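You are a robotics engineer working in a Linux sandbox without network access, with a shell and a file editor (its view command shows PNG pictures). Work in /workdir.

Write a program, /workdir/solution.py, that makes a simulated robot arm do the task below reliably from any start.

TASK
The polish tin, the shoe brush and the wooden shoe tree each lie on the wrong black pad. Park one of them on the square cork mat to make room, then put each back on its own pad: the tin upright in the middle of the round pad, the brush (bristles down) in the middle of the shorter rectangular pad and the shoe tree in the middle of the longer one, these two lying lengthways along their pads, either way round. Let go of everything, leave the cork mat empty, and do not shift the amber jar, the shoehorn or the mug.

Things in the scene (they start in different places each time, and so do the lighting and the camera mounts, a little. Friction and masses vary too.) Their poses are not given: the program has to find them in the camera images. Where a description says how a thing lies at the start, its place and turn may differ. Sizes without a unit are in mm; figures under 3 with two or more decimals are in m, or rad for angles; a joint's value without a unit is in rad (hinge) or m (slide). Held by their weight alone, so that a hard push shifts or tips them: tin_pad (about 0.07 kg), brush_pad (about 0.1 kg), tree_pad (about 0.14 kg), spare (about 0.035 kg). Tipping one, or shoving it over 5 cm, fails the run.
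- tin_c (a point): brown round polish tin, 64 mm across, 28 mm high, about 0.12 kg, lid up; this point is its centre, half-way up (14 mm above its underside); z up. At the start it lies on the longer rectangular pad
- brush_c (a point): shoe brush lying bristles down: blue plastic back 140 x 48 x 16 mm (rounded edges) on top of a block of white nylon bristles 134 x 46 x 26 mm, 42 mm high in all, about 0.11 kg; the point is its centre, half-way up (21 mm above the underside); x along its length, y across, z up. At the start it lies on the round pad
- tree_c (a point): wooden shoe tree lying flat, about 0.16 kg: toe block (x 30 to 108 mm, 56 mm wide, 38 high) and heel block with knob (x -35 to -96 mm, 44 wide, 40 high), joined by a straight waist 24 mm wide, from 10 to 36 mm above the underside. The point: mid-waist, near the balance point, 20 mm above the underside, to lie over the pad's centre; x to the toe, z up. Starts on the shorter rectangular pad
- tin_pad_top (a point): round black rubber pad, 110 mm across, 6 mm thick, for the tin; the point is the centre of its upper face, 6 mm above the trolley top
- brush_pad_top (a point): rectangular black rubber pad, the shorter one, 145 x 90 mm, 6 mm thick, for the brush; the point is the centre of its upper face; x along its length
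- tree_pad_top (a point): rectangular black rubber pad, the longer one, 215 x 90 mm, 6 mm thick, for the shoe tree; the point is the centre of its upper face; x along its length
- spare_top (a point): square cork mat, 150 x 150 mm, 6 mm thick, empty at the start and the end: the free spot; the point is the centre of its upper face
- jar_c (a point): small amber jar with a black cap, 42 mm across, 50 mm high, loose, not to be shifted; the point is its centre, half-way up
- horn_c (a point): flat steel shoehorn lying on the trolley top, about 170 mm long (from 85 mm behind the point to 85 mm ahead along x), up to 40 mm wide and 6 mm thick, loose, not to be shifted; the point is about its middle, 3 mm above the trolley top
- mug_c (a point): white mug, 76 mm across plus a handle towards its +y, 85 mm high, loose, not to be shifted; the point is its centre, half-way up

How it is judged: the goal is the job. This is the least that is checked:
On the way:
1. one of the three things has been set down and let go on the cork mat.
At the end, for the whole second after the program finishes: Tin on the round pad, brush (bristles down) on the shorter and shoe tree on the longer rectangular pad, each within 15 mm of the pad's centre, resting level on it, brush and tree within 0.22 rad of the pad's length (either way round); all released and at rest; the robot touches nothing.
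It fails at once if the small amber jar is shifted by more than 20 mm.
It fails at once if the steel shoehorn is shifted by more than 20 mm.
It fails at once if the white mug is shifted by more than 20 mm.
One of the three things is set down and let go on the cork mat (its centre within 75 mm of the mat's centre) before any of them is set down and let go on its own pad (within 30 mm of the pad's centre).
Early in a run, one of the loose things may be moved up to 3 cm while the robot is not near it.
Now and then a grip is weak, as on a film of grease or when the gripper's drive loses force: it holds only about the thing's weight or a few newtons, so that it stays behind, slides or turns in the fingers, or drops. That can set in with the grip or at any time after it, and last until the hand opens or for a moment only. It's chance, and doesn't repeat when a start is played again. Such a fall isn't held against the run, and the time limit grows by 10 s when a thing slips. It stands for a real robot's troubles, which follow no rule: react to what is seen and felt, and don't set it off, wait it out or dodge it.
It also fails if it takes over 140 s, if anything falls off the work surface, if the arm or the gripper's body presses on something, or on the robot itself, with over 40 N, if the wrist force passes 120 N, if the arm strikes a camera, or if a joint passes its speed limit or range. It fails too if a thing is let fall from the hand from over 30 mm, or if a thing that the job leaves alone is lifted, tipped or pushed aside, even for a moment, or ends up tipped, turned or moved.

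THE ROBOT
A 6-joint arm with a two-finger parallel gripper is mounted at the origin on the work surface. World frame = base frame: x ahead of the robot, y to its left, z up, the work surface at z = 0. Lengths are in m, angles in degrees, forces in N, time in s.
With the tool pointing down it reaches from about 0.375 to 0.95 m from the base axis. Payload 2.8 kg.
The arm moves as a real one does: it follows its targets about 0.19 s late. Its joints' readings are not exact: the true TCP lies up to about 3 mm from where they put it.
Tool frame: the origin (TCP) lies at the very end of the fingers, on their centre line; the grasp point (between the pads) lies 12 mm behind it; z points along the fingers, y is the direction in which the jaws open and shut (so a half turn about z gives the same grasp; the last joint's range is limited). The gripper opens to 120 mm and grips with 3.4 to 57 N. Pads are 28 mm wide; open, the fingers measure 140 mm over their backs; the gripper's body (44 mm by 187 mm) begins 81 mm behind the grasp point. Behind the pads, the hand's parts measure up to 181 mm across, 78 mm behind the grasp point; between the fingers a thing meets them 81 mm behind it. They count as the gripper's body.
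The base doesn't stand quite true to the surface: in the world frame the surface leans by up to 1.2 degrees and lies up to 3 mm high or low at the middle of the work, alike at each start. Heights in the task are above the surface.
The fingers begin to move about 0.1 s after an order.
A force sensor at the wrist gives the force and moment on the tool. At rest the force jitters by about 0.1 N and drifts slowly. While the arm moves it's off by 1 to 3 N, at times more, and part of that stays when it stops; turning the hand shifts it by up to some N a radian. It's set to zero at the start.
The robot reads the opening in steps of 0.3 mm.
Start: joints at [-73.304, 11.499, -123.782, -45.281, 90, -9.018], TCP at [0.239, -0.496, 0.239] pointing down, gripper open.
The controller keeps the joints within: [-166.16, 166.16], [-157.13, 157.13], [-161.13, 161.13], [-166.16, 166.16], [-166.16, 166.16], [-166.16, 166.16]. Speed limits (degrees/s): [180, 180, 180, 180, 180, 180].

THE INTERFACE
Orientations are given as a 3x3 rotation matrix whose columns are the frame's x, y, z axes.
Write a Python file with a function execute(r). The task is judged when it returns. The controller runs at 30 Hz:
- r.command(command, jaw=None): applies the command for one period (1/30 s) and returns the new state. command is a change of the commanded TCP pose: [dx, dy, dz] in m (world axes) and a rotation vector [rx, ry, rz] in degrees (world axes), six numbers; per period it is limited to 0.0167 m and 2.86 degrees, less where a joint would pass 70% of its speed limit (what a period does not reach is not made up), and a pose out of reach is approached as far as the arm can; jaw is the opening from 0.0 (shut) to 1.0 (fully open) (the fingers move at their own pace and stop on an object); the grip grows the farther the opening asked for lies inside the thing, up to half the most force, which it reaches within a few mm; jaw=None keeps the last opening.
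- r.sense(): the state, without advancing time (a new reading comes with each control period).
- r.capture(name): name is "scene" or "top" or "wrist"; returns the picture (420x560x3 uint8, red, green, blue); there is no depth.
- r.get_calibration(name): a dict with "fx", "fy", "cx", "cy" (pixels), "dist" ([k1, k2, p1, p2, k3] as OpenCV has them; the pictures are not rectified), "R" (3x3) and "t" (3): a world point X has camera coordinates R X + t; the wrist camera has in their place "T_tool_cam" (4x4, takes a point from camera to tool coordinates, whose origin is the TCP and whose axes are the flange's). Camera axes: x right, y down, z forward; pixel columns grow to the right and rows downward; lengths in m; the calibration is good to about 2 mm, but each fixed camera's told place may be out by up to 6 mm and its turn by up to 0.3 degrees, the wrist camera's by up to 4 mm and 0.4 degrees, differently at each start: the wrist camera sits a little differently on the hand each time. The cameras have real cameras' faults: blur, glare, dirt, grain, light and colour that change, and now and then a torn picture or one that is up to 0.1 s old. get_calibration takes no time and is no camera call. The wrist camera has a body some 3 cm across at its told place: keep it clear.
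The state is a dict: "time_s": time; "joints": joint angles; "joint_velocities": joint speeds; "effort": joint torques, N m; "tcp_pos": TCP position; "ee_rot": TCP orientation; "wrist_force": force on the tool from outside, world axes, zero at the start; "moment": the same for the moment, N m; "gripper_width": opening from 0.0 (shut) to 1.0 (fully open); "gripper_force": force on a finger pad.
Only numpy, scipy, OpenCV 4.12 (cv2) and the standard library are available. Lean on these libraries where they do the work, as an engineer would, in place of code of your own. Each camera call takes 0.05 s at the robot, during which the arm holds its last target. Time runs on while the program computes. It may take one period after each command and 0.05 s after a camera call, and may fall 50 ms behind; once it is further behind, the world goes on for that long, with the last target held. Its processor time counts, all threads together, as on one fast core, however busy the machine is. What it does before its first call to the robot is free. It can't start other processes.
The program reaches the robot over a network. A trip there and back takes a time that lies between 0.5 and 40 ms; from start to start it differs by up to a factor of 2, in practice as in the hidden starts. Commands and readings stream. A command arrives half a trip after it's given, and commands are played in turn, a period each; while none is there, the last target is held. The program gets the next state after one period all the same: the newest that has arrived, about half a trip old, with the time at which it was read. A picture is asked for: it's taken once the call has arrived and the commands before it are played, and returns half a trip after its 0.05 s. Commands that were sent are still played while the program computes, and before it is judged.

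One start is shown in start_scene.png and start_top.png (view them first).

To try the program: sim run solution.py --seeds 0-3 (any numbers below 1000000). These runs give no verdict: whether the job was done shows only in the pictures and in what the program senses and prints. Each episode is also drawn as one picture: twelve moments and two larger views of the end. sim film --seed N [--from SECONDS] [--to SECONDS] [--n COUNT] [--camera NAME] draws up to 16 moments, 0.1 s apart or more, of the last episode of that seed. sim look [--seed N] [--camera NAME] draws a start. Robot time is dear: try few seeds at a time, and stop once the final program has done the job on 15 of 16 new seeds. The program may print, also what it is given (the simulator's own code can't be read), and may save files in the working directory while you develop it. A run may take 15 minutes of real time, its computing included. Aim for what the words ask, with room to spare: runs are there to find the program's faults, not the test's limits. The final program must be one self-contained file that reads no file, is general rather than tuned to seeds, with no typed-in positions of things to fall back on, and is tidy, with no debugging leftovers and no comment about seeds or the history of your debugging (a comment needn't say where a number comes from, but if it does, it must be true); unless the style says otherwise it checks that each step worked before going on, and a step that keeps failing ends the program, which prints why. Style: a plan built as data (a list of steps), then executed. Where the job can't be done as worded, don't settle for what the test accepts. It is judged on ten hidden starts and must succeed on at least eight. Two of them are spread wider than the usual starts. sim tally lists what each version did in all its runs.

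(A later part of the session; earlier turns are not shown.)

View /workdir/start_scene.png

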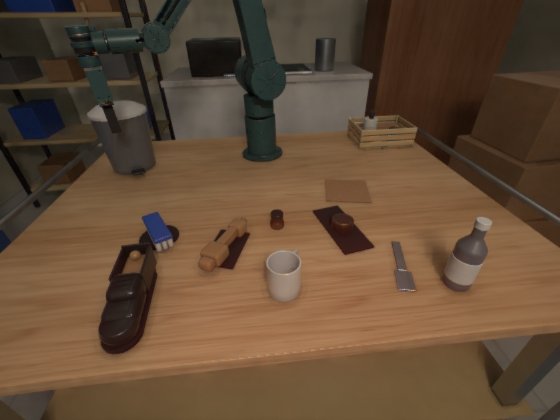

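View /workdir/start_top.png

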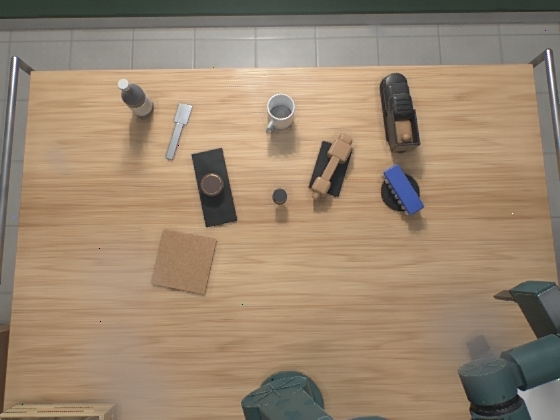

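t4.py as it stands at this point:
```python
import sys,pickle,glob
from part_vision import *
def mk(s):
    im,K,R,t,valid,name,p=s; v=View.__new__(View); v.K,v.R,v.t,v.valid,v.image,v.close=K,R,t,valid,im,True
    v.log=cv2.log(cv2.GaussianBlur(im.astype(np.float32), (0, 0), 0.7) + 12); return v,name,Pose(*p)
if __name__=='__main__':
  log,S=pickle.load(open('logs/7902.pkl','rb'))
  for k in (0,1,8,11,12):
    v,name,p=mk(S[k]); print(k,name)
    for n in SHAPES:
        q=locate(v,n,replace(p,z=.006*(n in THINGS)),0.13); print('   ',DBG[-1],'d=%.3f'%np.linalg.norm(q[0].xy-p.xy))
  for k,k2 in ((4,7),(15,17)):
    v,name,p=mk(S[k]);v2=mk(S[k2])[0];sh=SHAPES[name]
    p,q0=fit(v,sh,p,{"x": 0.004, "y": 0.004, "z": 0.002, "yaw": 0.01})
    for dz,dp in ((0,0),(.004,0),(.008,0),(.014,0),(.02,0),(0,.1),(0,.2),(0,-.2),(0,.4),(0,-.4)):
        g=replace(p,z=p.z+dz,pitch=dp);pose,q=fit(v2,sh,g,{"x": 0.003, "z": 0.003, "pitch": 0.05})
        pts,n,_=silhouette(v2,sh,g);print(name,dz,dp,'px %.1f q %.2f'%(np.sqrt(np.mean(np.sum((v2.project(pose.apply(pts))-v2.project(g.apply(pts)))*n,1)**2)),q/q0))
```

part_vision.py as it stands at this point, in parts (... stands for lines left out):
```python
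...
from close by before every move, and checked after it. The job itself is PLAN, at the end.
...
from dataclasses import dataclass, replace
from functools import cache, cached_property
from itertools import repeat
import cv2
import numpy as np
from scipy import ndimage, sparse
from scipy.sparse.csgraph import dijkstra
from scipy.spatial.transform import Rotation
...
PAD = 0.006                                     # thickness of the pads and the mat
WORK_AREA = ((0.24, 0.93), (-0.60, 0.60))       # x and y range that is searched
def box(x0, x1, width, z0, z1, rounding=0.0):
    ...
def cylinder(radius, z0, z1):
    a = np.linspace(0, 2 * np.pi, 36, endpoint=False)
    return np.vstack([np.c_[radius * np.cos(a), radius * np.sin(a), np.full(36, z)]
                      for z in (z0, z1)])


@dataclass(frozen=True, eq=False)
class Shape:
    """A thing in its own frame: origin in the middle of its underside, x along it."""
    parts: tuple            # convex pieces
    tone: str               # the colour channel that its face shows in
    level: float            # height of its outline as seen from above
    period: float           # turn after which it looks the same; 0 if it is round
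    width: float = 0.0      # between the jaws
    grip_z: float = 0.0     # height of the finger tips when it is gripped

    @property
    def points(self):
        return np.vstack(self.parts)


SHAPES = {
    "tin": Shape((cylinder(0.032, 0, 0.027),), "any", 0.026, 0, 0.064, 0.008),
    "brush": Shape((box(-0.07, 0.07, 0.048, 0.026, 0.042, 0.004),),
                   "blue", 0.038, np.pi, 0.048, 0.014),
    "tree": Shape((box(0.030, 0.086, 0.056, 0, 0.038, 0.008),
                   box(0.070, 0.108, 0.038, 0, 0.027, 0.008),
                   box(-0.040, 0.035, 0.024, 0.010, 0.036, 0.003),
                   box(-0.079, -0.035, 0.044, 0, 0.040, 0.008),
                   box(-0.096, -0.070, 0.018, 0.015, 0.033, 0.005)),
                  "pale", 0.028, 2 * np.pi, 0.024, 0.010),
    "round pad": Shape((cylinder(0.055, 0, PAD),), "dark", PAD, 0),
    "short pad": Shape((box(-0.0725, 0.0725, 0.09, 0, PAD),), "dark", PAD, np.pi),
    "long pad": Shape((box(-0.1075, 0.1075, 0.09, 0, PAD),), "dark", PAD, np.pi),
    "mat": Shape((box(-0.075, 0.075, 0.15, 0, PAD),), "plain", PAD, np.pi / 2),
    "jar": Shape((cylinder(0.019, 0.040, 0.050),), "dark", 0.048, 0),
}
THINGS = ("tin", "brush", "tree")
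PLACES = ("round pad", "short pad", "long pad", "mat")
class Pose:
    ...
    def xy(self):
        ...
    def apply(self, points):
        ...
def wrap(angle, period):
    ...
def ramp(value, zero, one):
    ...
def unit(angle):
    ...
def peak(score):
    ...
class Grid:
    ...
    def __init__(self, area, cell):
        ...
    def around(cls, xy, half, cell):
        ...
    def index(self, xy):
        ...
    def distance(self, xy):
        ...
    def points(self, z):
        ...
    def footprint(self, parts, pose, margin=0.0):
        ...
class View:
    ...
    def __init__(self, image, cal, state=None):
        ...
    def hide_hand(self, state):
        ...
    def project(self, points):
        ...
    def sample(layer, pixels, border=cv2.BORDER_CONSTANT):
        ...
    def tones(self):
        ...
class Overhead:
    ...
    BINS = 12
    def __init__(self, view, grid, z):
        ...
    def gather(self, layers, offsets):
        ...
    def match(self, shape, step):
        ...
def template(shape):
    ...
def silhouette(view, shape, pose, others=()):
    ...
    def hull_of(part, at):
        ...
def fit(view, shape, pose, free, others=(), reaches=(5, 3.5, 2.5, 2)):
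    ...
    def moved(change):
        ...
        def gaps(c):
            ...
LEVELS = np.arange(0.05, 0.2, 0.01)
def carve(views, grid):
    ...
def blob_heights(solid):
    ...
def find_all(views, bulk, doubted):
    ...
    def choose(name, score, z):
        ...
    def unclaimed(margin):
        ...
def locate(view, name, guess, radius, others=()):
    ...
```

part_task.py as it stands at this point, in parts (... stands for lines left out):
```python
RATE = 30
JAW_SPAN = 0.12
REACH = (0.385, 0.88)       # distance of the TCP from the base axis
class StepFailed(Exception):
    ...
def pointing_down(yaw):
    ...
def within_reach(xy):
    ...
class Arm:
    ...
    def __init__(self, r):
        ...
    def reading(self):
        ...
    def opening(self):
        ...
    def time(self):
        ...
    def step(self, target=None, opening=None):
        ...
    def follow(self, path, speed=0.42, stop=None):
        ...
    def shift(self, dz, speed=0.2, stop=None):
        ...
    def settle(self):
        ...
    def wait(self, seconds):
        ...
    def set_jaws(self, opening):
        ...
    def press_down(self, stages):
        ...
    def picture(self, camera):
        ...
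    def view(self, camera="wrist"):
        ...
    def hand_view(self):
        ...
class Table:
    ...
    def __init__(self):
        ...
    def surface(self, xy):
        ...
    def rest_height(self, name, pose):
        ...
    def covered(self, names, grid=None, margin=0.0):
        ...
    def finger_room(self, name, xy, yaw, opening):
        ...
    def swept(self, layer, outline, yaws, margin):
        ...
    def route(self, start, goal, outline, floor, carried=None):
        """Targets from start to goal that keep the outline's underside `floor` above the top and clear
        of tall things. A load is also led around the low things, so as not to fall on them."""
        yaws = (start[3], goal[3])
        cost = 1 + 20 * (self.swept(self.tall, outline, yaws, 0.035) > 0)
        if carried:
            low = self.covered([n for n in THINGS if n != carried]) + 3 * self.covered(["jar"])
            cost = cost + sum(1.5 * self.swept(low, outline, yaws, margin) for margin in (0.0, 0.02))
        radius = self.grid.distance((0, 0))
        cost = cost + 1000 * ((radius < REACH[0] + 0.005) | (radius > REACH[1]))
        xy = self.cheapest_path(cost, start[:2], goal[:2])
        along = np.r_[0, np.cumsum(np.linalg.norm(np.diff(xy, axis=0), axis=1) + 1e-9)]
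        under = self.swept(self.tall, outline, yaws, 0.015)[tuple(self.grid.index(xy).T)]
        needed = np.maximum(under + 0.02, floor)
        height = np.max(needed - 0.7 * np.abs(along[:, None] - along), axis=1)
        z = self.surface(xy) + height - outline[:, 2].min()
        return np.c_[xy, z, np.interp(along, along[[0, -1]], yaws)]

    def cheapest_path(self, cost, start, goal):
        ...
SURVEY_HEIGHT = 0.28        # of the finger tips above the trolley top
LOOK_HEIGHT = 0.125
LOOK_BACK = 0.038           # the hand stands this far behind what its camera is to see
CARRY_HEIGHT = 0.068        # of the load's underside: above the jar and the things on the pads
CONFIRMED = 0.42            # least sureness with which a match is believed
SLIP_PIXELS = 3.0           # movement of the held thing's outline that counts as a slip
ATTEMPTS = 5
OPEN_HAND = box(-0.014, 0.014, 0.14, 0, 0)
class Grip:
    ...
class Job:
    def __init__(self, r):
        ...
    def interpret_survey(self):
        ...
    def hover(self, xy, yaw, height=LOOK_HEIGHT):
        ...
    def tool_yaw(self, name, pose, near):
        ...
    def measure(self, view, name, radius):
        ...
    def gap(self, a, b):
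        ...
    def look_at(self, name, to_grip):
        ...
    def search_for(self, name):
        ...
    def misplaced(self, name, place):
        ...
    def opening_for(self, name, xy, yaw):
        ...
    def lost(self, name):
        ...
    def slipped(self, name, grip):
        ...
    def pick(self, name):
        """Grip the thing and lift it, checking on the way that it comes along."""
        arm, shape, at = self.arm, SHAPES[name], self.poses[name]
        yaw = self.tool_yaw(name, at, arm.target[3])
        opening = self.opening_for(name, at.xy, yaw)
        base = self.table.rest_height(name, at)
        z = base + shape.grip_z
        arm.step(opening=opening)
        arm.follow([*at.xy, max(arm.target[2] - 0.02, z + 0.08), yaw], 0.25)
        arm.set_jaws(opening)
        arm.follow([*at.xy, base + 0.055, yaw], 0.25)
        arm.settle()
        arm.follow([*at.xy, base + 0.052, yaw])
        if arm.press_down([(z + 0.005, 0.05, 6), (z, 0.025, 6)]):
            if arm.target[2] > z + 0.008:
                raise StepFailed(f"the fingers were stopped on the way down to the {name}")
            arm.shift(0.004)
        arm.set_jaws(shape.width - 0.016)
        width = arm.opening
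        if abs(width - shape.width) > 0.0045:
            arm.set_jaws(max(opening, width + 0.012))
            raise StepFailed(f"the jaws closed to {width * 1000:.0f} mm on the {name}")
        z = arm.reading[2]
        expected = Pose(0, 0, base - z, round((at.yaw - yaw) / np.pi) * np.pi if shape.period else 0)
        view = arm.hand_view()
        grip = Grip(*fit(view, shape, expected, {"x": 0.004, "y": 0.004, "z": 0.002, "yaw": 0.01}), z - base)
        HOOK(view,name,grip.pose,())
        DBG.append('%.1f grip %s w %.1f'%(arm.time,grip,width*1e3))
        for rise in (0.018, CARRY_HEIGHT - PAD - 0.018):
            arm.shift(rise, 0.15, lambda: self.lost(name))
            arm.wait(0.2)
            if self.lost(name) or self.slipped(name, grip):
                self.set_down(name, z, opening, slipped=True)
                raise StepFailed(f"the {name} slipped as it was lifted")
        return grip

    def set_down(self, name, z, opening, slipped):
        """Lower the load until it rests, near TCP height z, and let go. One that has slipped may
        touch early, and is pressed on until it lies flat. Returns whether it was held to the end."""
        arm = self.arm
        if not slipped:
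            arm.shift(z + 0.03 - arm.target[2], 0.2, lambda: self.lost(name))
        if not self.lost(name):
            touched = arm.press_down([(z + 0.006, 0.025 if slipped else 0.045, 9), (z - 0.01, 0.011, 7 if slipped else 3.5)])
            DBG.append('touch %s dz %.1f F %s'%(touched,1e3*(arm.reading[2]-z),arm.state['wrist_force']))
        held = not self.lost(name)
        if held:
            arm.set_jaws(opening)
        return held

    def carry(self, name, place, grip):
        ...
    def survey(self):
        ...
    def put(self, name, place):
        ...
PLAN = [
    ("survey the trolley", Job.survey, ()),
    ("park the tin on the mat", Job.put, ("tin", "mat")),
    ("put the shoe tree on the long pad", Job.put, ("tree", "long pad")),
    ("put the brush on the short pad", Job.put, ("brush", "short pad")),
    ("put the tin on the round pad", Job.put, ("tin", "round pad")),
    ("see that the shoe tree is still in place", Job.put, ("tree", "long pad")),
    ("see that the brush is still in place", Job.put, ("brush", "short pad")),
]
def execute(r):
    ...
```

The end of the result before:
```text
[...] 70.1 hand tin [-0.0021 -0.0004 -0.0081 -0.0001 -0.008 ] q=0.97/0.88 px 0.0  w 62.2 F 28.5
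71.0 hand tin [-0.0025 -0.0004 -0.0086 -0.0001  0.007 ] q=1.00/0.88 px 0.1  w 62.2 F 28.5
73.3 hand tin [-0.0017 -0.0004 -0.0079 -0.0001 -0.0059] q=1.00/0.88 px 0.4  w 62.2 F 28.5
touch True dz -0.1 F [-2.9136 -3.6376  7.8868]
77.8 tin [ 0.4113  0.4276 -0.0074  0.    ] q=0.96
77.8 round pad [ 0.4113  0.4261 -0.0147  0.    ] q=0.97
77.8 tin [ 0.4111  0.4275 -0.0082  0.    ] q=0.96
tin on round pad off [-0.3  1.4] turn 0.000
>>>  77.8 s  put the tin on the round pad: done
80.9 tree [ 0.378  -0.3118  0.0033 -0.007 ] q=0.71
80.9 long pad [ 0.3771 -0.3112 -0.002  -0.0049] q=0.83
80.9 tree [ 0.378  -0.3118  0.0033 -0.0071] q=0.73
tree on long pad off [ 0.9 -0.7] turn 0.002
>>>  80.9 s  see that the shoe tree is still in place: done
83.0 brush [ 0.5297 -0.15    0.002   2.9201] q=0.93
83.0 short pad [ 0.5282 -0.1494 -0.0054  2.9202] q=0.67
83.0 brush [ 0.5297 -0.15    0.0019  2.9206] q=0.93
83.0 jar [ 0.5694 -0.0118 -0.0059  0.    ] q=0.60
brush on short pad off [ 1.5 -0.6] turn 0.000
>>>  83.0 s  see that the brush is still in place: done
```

```bash
cd /workdir; python3 -c "
import pickle,numpy as np
np.set_printoptions(precision=4,suppress=True,linewidth=200)
log,S=pickle.load(open('logs/31630.pkl','rb'))
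for s in log[::3]:
    if 48.8<s['time_s']<51.2 or 55<s['time_s']<60: print('%.2f'%s['time_s'],s['tcp_pos'],np.round(s['wrist_force'],1),'%.1f %.1f'%(s['gripper_width']*120,s['gripper_force']))
"; sim film --seed 4 --from 55 --to 59.5 --n 12 --camera wrist
```

```text
48.83 [0.413  0.422  0.0429] [ 1.1 -0.1  1. ] 76.0 0.0
48.93 [0.4121 0.4213 0.0382] [ 1.  -0.  -0.3] 76.0 0.0
49.03 [0.4116 0.4208 0.0331] [ 0.8 -0.3  0.3] 76.0 0.0
49.13 [0.4121 0.4211 0.0286] [0.8 0.7 0.5] 76.0 0.0
49.23 [0.4121 0.4212 0.0237] [ 0.3 -0.4 -0. ] 76.0 0.0
49.33 [0.4122 0.4213 0.0188] [ 0.2 -0.5  0.7] 76.0 0.0
49.43 [0.4122 0.4212 0.0139] [ 0.1 -0.1  1.4] 76.0 0.0
49.53 [0.4121 0.4211 0.0102] [ 1.4 -1.1 -0.3] 76.0 0.0
49.63 [0.4123 0.4213 0.0079] [ 0.7 -0.5 -0.6] 76.0 0.0
49.73 [0.4122 0.4212 0.0061] [ 0.5  0.1 -0.5] 76.0 0.0
49.83 [0.4123 0.4213 0.0057] [ 0.3 -0.2  0.2] 76.0 0.0
49.93 [0.4124 0.4214 0.0056] [ 0.3 -0.1  0.3] 72.8 0.0
50.03 [0.4124 0.4213 0.0055] [ 0.5 -0.2  0.2] 49.5 0.1
50.13 [0.4124 0.4213 0.0055] [ 0.2 -0.5  0.7] 47.2 28.5
50.48 [0.4124 0.4213 0.0055] [-0.  -0.8  1.3] 47.5 17.1
50.58 [0.4124 0.4213 0.0055] [ 0.2 -0.7  1.5] 47.5 17.1
50.68 [0.4124 0.4213 0.0055] [ 1.1 -0.2 -0.1] 47.5 17.1
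50.78 [0.4129 0.4218 0.009 ] [ 0.2 -0.6 -2. ] 47.5 17.1
50.88 [0.4151 0.4234 0.0173] [ 1.4  0.6 -0.8] 47.5 17.1
50.98 [0.4143 0.4228 0.0216] [ 0.5  0.2 -1.5] 47.5 17.1
55.10 [ 0.5288 -0.1386  0.0634] [ 0.6 -0.2 -0.9] 47.5 17.1
55.45 [ 0.5294 -0.1391  0.0634] [ 0.3  0.  -1.1] 47.5 17.1
55.55 [ 0.5294 -0.1391  0.0634] [ 0.4 -0.  -1.2] 47.5 17.1
55.65 [ 0.5295 -0.1392  0.0634] [ 0.4  0.2 -0.7] 47.5 17.1
55.75 [ 0.5298 -0.1394  0.0634] [ 0.6 -0.  -1.3] 47.5 17.1
55.85 [ 0.53   -0.1394  0.063 ] [ 0.1 -0.1 -0.8] 47.5 17.1
55.95 [ 0.5288 -0.1389  0.0592] [ 0.6 -0.8  0. ] 47.5 17.1
56.05 [ 0.529  -0.139   0.0543] [ 0.8  0.3 -0.2] 47.5 17.1
56.15 [ 0.529  -0.139   0.0491] [ 0.9  0.3 -1.2] 47.5 17.1
56.25 [ 0.5295 -0.1392  0.0459] [ 1.1  0.1 -1.2] 47.5 17.1
56.35 [ 0.53   -0.1394  0.0427] [ 0.4 -0.2 -1.3] 47.5 17.1
56.45 [ 0.53   -0.1394  0.0387] [ 0.6 -0.7 -1.7] 47.5 17.1
56.55 [ 0.5301 -0.1395  0.0345] [-0.3 -0.8 -0.7] 47.5 17.1
56.65 [ 0.5301 -0.1395  0.0303] [ 0.3 -0.7 -0.4] 47.5 17.1
56.75 [ 0.5302 -0.1395  0.0261] [ 0.7 -0.3 -1.6] 47.5 17.1
56.85 [ 0.5299 -0.1394  0.0226] [ 0.6 -0.4 -1.2] 47.5 17.1
56.95 [ 0.5301 -0.1395  0.0209] [ 0.2  0.1 -1.2] 47.5 17.1
57.05 [ 0.5303 -0.1395  0.0198] [ 0.2 -0.8 -1.1] 47.5 17.1
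57.15 [ 0.5303 -0.1395  0.0187] [-0.2 -0.1 -0.5] 47.5 17.1
57.25 [ 0.5303 -0.1394  0.0175] [ 0.5  0.4 -0.3] 47.5 17.1
57.35 [ 0.5303 -0.1394  0.0164] [-0.  -0.4 -1.1] 47.5 17.1
57.45 [ 0.5303 -0.1394  0.0153] [ 0.2 -0.3 -1. ] 47.5 17.1
57.55 [ 0.5307 -0.1394  0.0146] [0.1 0.7 1.1] 47.2 17.1
57.65 [ 0.5307 -0.1398  0.0135] [-0.1 -0.9  1.2] 47.2 16.9
57.75 [ 0.5307 -0.1398  0.0124] [ 0.6 -0.6  1.8] 47.2 17.1
57.85 [ 0.5305 -0.1397  0.0112] [ 1.  -0.9  1.6] 47.2 17.1
57.95 [ 0.5304 -0.1397  0.0099] [ 0.9 -1.1  1.7] 47.2 17.1
58.05 [ 0.5306 -0.1398  0.0093] [-0.6  0.6  5.9] 47.2 17.7
58.15 [ 0.5314 -0.1401  0.0092] [-0.4  0.1  7.3] 47.2 16.9
58.25 [ 0.5326 -0.1361  0.0096] [-4.2 12.3 16.5] 56.7 8.5
58.35 [ 0.5333 -0.1375  0.0099] [ 1.6  8.6 15.3] 73.1 7.7
58.45 [ 0.5333 -0.137   0.01  ] [ 0.1  8.6 14.1] 75.7 7.0
58.55 [ 0.5333 -0.1369  0.0099] [-0.1  9.4 16.1] 76.0 8.0
58.65 [ 0.5314 -0.1389  0.0098] [-0.3 -2.   0.3] 76.0 0.4
58.75 [ 0.5324 -0.1385  0.0165] [ 1.6  0.  -0.5] 76.0 0.0
58.85 [ 0.5327 -0.1394  0.0309] [-1.2  1.2 -0.5] 76.0 0.0
58.95 [ 0.5331 -0.1401  0.0504] [-0.9 -1.9 -1.3] 76.0 0.0
59.05 [ 0.5342 -0.1403  0.0711] [1.7 0.2 0.2] 76.0 0.0
59.15 [ 0.5345 -0.1402  0.087 ] [1.  0.4 0.4] 76.0 0.0
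59.25 [ 0.5342 -0.1401  0.0966] [-0.3  0.1  0.9] 76.0 0.0
59.35 [ 0.5316 -0.1395  0.0997] [-0.2 -0.  -1. ] 93.5 0.0
59.45 [ 0.5284 -0.1384  0.103 ] [ 0.1  0.6 -0.4] 115.4 0.0
59.55 [ 0.5243 -0.1366  0.1095] [ 0.7  0.3 -1.1] 119.4 0.0
59.65 [ 0.5181 -0.1354  0.1177] [2.7 1.9 1.5] 120.0 0.0
59.75 [ 0.5065 -0.1327  0.1188] [0.3 0.1 0.6] 120.0 0.0
59.85 [ 0.498  -0.1311  0.1189] [-0.1 -0.3 -0.4] 120.0 0.0
59.95 [ 0.4946 -0.1309  0.1198] [ 0.3 -0.6  0.2] 120.0 0.0
picture: /workdir/pics/part_0_4.png
```

```bash
cd /workdir; sim film --seed 4 --from 57.3 --to 58.8 --n 12 --camera wrist; cp pics/part_*_4.png /tmp/ ; ls pics
```

View /workdir/pics/part_1_4.png

```text
picture: /workdir/pics/part_1_4.png
film_16_11.png
film_16_14.png
film_16_22.png
film_16_29.png
film_16_30.png
film_16_32.png
film_16_33.png
film_16_38.png
film_16_39.png
film_17_0.png
film_21_0.png
film_21_11.png
film_21_30.png
film_21_4.png
film_7_10.png
film_7_11.png
film_7_12.png
film_7_13.png
film_7_8.png
film_7_9.png
look_1.png
look_2.png
look_3.png
look_4.png
part_0_4.png
part_1_4.png
```

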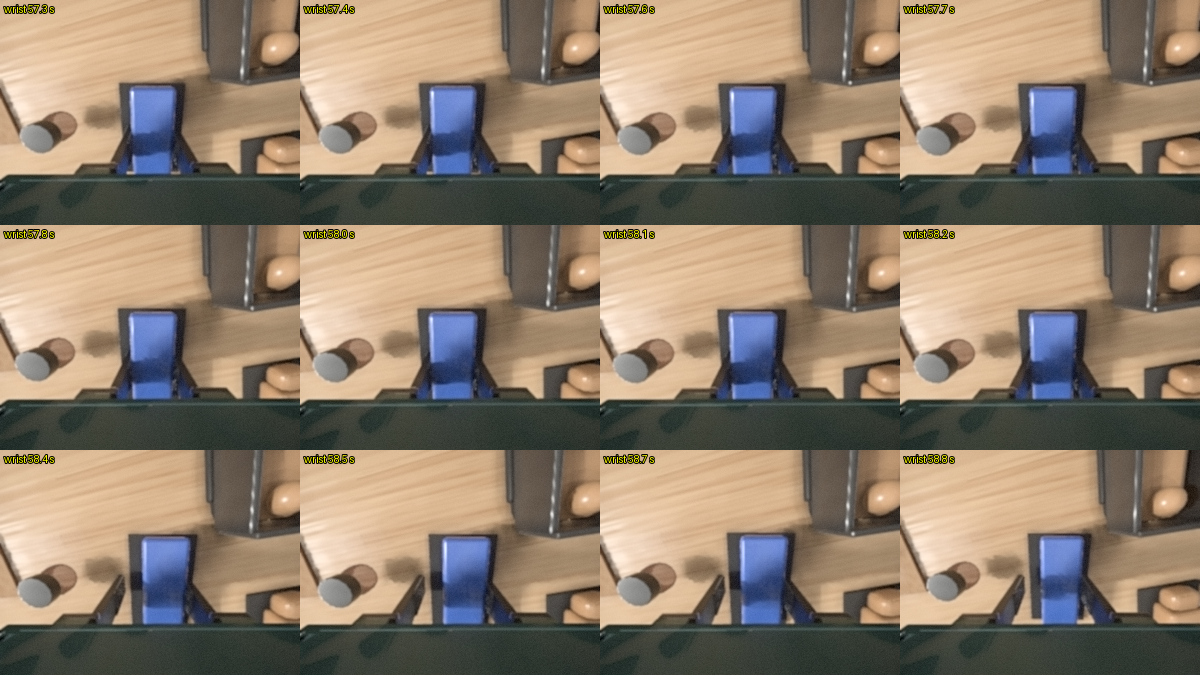

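```bash
cd /workdir; python3 - <<'E'
s=open('part_vision.py').read()
s=s.replace("0.064, 0.008)","0.063, 0.013)").replace("0.048, 0.014)","0.048, 0.019)").replace("0.024, 0.010)","0.024, 0.015)")
open('part_vision.py','w').write(s)
s=open('part_task.py').read()
s=s.replace("(z - 0.01, 0.011,","(z - 0.006, 0.011,")
s=s.replace('''        if held:
            arm.set_jaws(opening)''','''        if held:
            arm.shift(0.001)
            arm.set_jaws(opening)''')
s=s.replace('''        cost = cost + 1000 * ((radius < REACH[0] + 0.005) | (radius > REACH[1]))''','''        cost = cost + 1000 * ((radius < REACH[0] + (0.02 if carried else 0.005)) | (radius > REACH[1]))''')
open('part_task.py','w').write(s)
E
cat > part_inject.py <<'E'

import random
_carry=Job.carry; DONE=set()
def carry(self,name,place,grip):
    arm=self.arm
    if name not in DONE and len(DONE)<3:
        DONE.add(name); t0=arm.time+random.Random(int(arm.target[0]*1e6)).uniform(0.5,1.8); r=arm.r; real=r.command; w=SHAPES[name].width
        def cmd(c,jaw=None):
            if t0<arm.time<t0+0.3: jaw=(w+0.004)/0.12
            elif t0+0.3<=arm.time: jaw=(w-0.016)/0.12; del r.command
            return real(c,jaw)
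        r.command=cmd; print('inject',name,t0)
    return _carry(self,name,place,grip)
Job.carry=carry
E
rm logs/*; cat part_vision.py part_task.py part_dev.py part_inject.py > devi.py; time sim run devi.py --seeds 13,22,39
```

```text
seed 13: ran (118.83 s, 1.95 s of it while the program computed)
  peaks (forces smoothed over 0.04 s; joint_speed as a share of its limit): {'wrist_N': 24.43, 'joint_speed': 0.35}
  printed:
    TAG 23281
    >>>   6.5 s  survey the trolley: done
    >>> inject tin 17.297194619946296
    >>>  18.2 s  park the tin on the mat: the tin fell from the hand
    tin on mat off [1.2 0.4] turn 0.000
    >>>  32.4 s  park the tin on the mat: done
    >>> inject tree 43.36505693657117
    >>>  44.5 s  put the shoe tree on the long pad: the tree fell from the hand
    tree on long pad off [ 0.8 -3. ] turn 0.007
    >>>  61.7 s  put the shoe tree on the long pad: done
    >>> inject brush 73.87738537908945
    >>>  75.0 s  put the brush on the short pad: the brush fell from the hand
    brush on short pad off [ 1.5 -1. ] turn 0.006
    >>>  92.3 s  put the brush on the short pad: done
    tin on round pad off [-0.4 -3.8] turn 0.000
    >>> 112.2 s  put the tin on the round pad: done
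    tree on long pad off [ 0.7 -3. ] turn 0.006
    >>> 114.4 s  see that the shoe tree is still in place: done
    brush on short pad off [ 1.4 -1.1] turn 0.004
    >>> 117.0 s  see that the brush is still in place: done
seed 22: ran (121.79 s, 2.01 s of it while the program computed)
  peaks (forces smoothed over 0.04 s; joint_speed as a share of its limit): {'wrist_N': 29.12, 'joint_speed': 0.44}
  printed:
    TAG 13361
    >>>   6.5 s  survey the trolley: done
    >>> inject tin 17.740203665751835
    >>>  18.8 s  park the tin on the mat: the tin fell from the hand
    tin on mat off [-2.  0.] turn 0.000
    >>>  35.4 s  park the tin on the mat: done
    >>> inject tree 47.70138668135998
    >>>  49.0 s  put the shoe tree on the long pad: the tree fell from the hand
    tree on long pad off [ 1.4 -1.4] turn 0.003
    >>>  68.3 s  put the shoe tree on the long pad: done
    >>> inject brush 79.77245556733604
    >>>  80.8 s  put the brush on the short pad: the brush fell from the hand
    brush on short pad off [ 0.5 -1.1] turn 0.001
    >>>  95.8 s  put the brush on the short pad: done
    tin on round pad off [3.3 0.5] turn 0.000
    >>> 113.7 s  put the tin on the round pad: done
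    tree on long pad off [ 1.5 -1.4] turn 0.003
    >>> 117.1 s  see that the shoe tree is still in place: done
    brush on short pad off [ 0.4 -1.1] turn 0.001
    >>> 120.0 s  see that the brush is still in place: done
seed 39: ran (120.06 s, 1.97 s of it while the program computed)
  peaks (forces smoothed over 0.04 s; joint_speed as a share of its limit): {'wrist_N': 15.08, 'joint_speed': 0.41}
  printed:
    TAG 6640
    >>>   6.5 s  survey the trolley: done
    >>> inject tin 18.673536387902352
    >>>  19.8 s  park the tin on the mat: the tin fell from the hand
    tin on mat off [2.5 0.7] turn 0.000
    >>>  37.2 s  park the tin on the mat: done
    >>> inject tree 49.99886007246955
    >>>  51.0 s  put the shoe tree on the long pad: the tree fell from the hand
    tree on long pad off [ 1.4 -2.7] turn 0.002
    >>>  68.6 s  put the shoe tree on the long pad: done
    >>> inject brush 80.20618023835502
    >>>  81.5 s  put the brush on the short pad: the brush fell from the hand
    brush on short pad off [ 1.5 -1.8] turn 0.004
    >>>  97.0 s  put the brush on the short pad: done
    tin on round pad off [ 0.6 -2. ] turn 0.000
    >>> 112.9 s  put the tin on the round pad: done
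    tree on long pad off [ 1.2 -2.6] turn 0.004
    >>> 115.9 s  see that the shoe tree is still in place: done
    brush on short pad off [ 1.8 -1.8] turn 0.006
    >>> 118.3 s  see that the brush is still in place: done
seed 13 drawn, picture: /workdir/pics/film_24_13.png
seed 22 drawn, picture: /workdir/pics/film_24_22.png
seed 39 drawn, picture: /workdir/pics/film_24_39.png
3 run

real	4m37.339s
user	0m0.063s
sys	0m0.013s
```

View /workdir/pics/film_24_22.png

```bash
cd /workdir; grep -h -A4 "fell" logs/*.txt | cut -c1-120; grep -h touch logs/*.txt; python3 -c "
import pickle,numpy as np,glob,cv2
ims=[]
for f in glob.glob('logs/*.pkl'):
  log,S=pickle.load(open(f,'rb')); P=np.array([s['tcp_pos'] for s in log]); W=np.array([s['gripper_force'] for s in log]);print(np.linalg.norm(P[:,:2],axis=1).min(), P[W>5,2].max())
"
```

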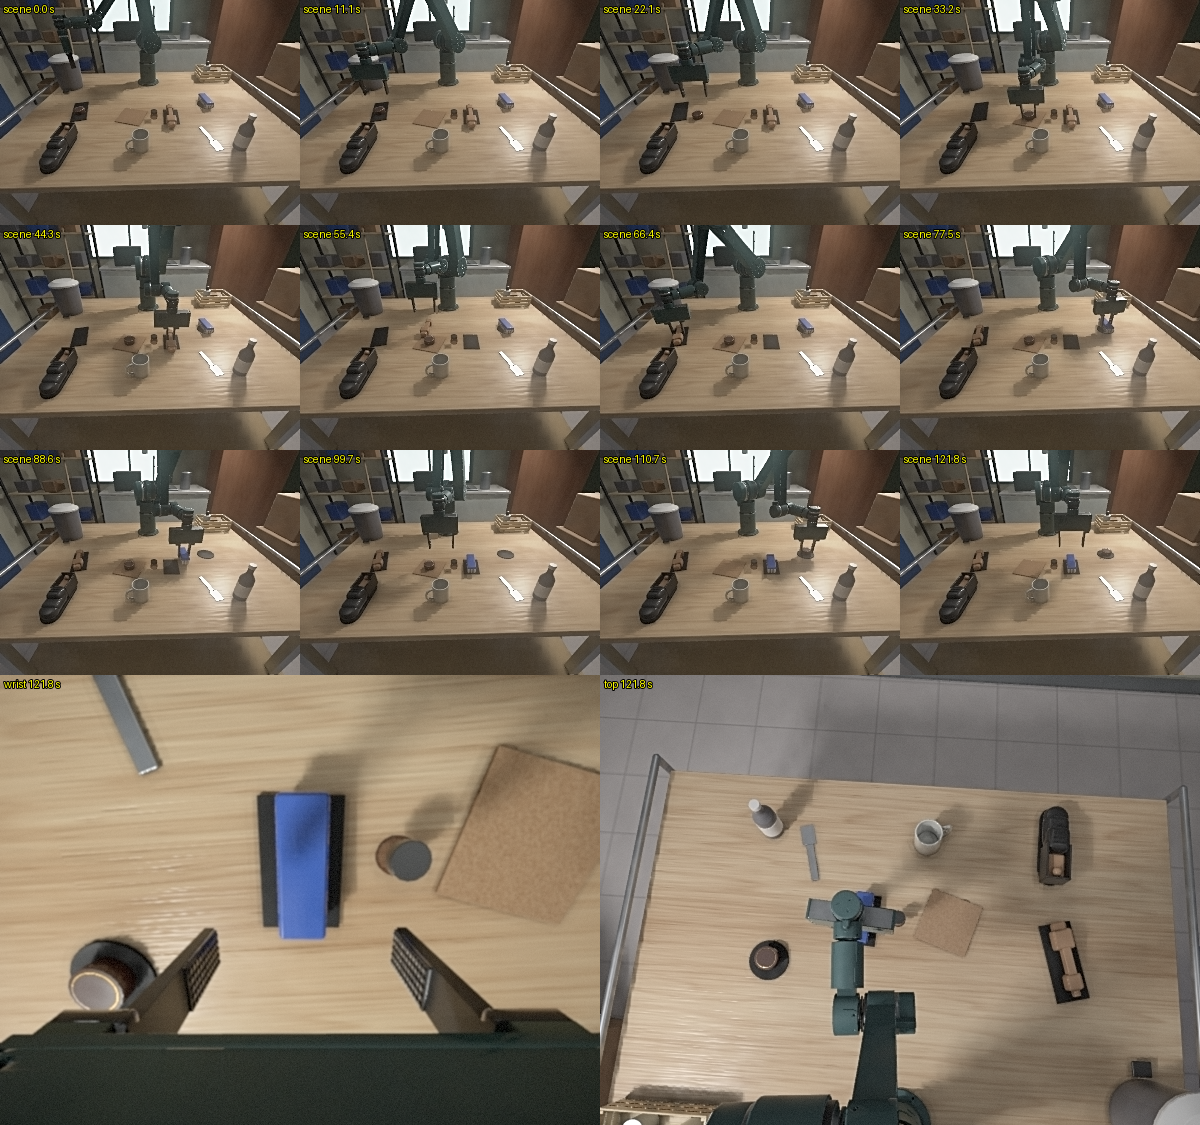

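```text
>>>  18.8 s  park the tin on the mat: the tin fell from the hand
locate tin score 0.79 0.70 0.53
20.4 tin [ 0.518  -0.3031  0.0005  0.    ] q=0.70
locate tin score 0.83 0.66 0.65 0.55
21.8 tin [ 0.5205 -0.3077  0.0011  0.    ] q=0.65
--
>>>  49.0 s  put the shoe tree on the long pad: the tree fell from the hand
locate tree score 0.31 0.30 0.28 0.24
50.8 tree [ 0.4188 -0.1863 -0.0007  3.068 ] q=0.30
locate tree score 0.30 0.28 0.34 0.37
50.8 tree [ 0.4425 -0.0951 -0.0007  1.4063] q=0.37
--
>>>  80.8 s  put the brush on the short pad: the brush fell from the hand
locate brush score 0.29 0.36 0.35 0.26
82.5 brush [ 0.4709  0.2026 -0.0006  3.0008] q=0.36
locate brush score 0.71 0.68 0.59 0.55
82.5 brush [ 0.4661  0.2113 -0.0006  0.0017] q=0.68
--
>>>  18.2 s  park the tin on the mat: the tin fell from the hand
locate tin score 0.48 0.50 0.43 0.43
19.8 tin [0.495  0.0143 0.0049 0.    ] q=0.50
locate tin score 0.71 0.77 0.55 0.56
21.1 tin [0.4944 0.0075 0.0052 0.    ] q=0.77
--
>>>  44.5 s  put the shoe tree on the long pad: the tree fell from the hand
locate tree score 0.30 0.26 0.30 0.27
46.3 tree [0.4603 0.1743 0.0031 3.1045] q=0.30
locate tree score 0.36 0.34 0.47 0.32
46.3 tree [ 0.5299  0.2121  0.0031 -0.0248] q=0.47
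--
>>>  75.0 s  put the brush on the short pad: the brush fell from the hand
locate brush score 0.13 0.28 0.27 0.24
76.7 brush [ 0.4532 -0.3502  0.0037  2.9166] q=0.28
locate brush score 0.77 0.88 0.81 0.77
76.7 brush [ 0.4966 -0.36    0.0037  2.9132] q=0.88
--
>>>  19.8 s  park the tin on the mat: the tin fell from the hand
locate tin score 0.17 0.22 0.30 0.19
21.5 tin [ 0.3922 -0.2642  0.0007  0.    ] q=0.30
locate tin score 0.76 0.84 0.63 0.53
21.5 tin [ 0.3916 -0.2709  0.0007  0.    ] q=0.84
--
>>>  51.0 s  put the shoe tree on the long pad: the tree fell from the hand
locate tree score 0.34 0.39 0.30 0.30
52.4 tree [ 0.4716 -0.2929  0.0087 -0.0446] q=0.39
locate tree score 0.36 0.34 0.41 0.38
52.4 tree [ 0.499  -0.2936  0.0087  3.1297] q=0.41
--
>>>  81.5 s  put the brush on the short pad: the brush fell from the hand
locate brush score 0.29 0.44 0.44 0.40
83.4 brush [ 0.4716 -0.0469 -0.002   2.9451] q=0.44
locate brush score 0.89 0.94 0.80 0.77
84.9 brush [ 0.4592 -0.0443 -0.0021  2.9473] q=0.94
touch True dz -0.9 F [-3.3922  1.396  10.2462]
touch True dz 0.0 F [-0.1059  3.8544  5.4055]
touch True dz -0.1 F [-10.5331  -1.7767  15.587 ]
touch True dz -0.1 F [-4.2245 -3.5967  7.2223]
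touch True dz 4.7 F [-0.9905 -0.1265  3.218 ]
touch True dz -0.9 F [-6.018   3.207  13.9031]
touch True dz 1.1 F [-2.7243 -1.3427  5.381 ]
touch True dz 0.5 F [-0.8604  0.6009  0.641 ]
touch True dz -0.4 F [-1.4309 -0.9847  4.213 ]
touch True dz 5.4 F [-2.2999  2.9552  4.4424]
touch True dz 1.4 F [-4.3953  0.5938  6.2025]
touch True dz 0.6 F [-1.6028 -0.4207  2.7152]
0.39149441640209304 0.08568814451631503
0.3849964360532531 0.0862416285872286
0.403431322326938 0.0920857107345565
```

```bash
cd /workdir; mkdir -p keep; cp logs/* keep/; for t in 13361 23281 6640; do grep -A22 "tree fell" logs/$t.txt | grep -v locate| cut -c1-100 | head -12; done; cat > t5.py <<'E'
import pickle,glob
from t4 import *
out=[];C=[]
for f in sorted(glob.glob('keep/*.pkl')):
    log,S=pickle.load(open(f,'rb')); last=None
    for k,s in enumerate(S):
        if s[5]=='tree' and abs(s[6][0])>.1 and (last is None or not np.array_equal(last,s[0])):
            last=s[0]; C.append(s); out.append(cv2.putText(s[0][:340,:,::-1].copy(),'%d %s %d'%(len(C)-1,f,k),(5,20),0,.6,(255,0,0),2))
pickle.dump(C,open('trees.pkl','wb'))
while len(out)%4: out.append(out[0]*0)
cv2.imwrite('m0.png',np.vstack([np.hstack(out[i:i+4]) for i in range(0,len(out),4)]))
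E
python3 t5.py
```

View /workdir/m0.png

```text
>>>  49.0 s  put the shoe tree on the long pad: the tree fell from the hand
50.8 tree [ 0.4188 -0.1863 -0.0007  3.068 ] q=0.30
50.8 tree [ 0.4425 -0.0951 -0.0007  1.4063] q=0.37
53.5 tree [ 0.3758 -0.1471 -0.0007 -0.0991] q=0.55
55.5 tree [ 0.3755 -0.1467 -0.0018  6.1825] q=0.64
59.3 grip Grip(pose=Pose(x=np.float64(0.0004977051457849175), y=np.float64(-8.451399359787395e-05), 
60.2 hand tree [ 0.0013 -0.0001 -0.0144  6.2736 -0.0702] q=0.79/0.68 px 0.8  w 23.9 F 28.4
61.2 hand tree [ 0.0013 -0.0001 -0.013   6.2736 -0.0575] q=0.80/0.68 px 0.8  w 23.9 F 28.4
63.5 hand tree [ 0.0014 -0.0001 -0.0112  6.2736 -0.0652] q=0.83/0.68 px 1.4  w 23.9 F 28.4
touch True dz 0.0 F [-0.1059  3.8544  5.4055]
68.3 tree [ 0.4507 -0.4384  0.0089  0.2492] q=0.79
68.3 long pad [ 0.449  -0.437   0.0024  0.2526] q=0.86
>>>  44.5 s  put the shoe tree on the long pad: the tree fell from the hand
46.3 tree [0.4603 0.1743 0.0031 3.1045] q=0.30
46.3 tree [ 0.5299  0.2121  0.0031 -0.0248] q=0.47
47.9 tree [ 0.5315  0.2136 -0.0046 -0.0366] q=0.63
51.7 grip Grip(pose=Pose(x=np.float64(-0.0009386586215304976), y=np.float64(-0.0024840859994905845),
52.6 hand tree [-0.0003 -0.0025 -0.0156  0.0025 -0.0451] q=0.93/0.79 px 0.4  w 23.9 F 28.3
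53.6 hand tree [-0.0004 -0.0025 -0.0148  0.0025 -0.0334] q=0.80/0.79 px 0.3  w 23.9 F 28.3
55.7 hand tree [-0.0007 -0.0025 -0.0144  0.0025 -0.0315] q=0.46/0.79 px 0.4  w 23.9 F 28.3
touch True dz -0.9 F [-6.018   3.207  13.9031]
61.7 tree [ 0.44   -0.0732  0.0064  0.0119] q=0.74
61.7 long pad [ 0.4393 -0.0702 -0.      0.005 ] q=0.82
61.7 tree [ 0.4401 -0.0732  0.006   0.0119] q=0.74
>>>  51.0 s  put the shoe tree on the long pad: the tree fell from the hand
52.4 tree [ 0.4716 -0.2929  0.0087 -0.0446] q=0.39
52.4 tree [ 0.499  -0.2936  0.0087  3.1297] q=0.41
55.2 tree [ 0.4926 -0.2957  0.0087 -0.0358] q=0.58
57.1 tree [ 0.4953 -0.2933  0.0078  6.2442] q=0.57
60.9 grip Grip(pose=Pose(x=np.float64(0.00024156385008551303), y=np.float64(-0.001639597351599817), 
61.8 hand tree [ 0.0001 -0.0016 -0.0182  6.2848 -0.0094] q=0.86/0.78 px 0.3  w 23.9 F 28.4
62.7 hand tree [ 0.0005 -0.0016 -0.0192  6.2848 -0.0065] q=0.80/0.78 px 0.4  w 23.9 F 28.4
64.2 hand tree [ 0.0006 -0.0016 -0.0195  6.2848 -0.0163] q=0.85/0.78 px 0.3  w 23.9 F 28.4
touch True dz 5.4 F [-2.2999  2.9552  4.4424]
68.6 tree [ 0.422  -0.3679  0.009   0.1235] q=0.73
68.6 long pad [ 0.4207 -0.3652  0.0024  0.1208] q=0.82
```

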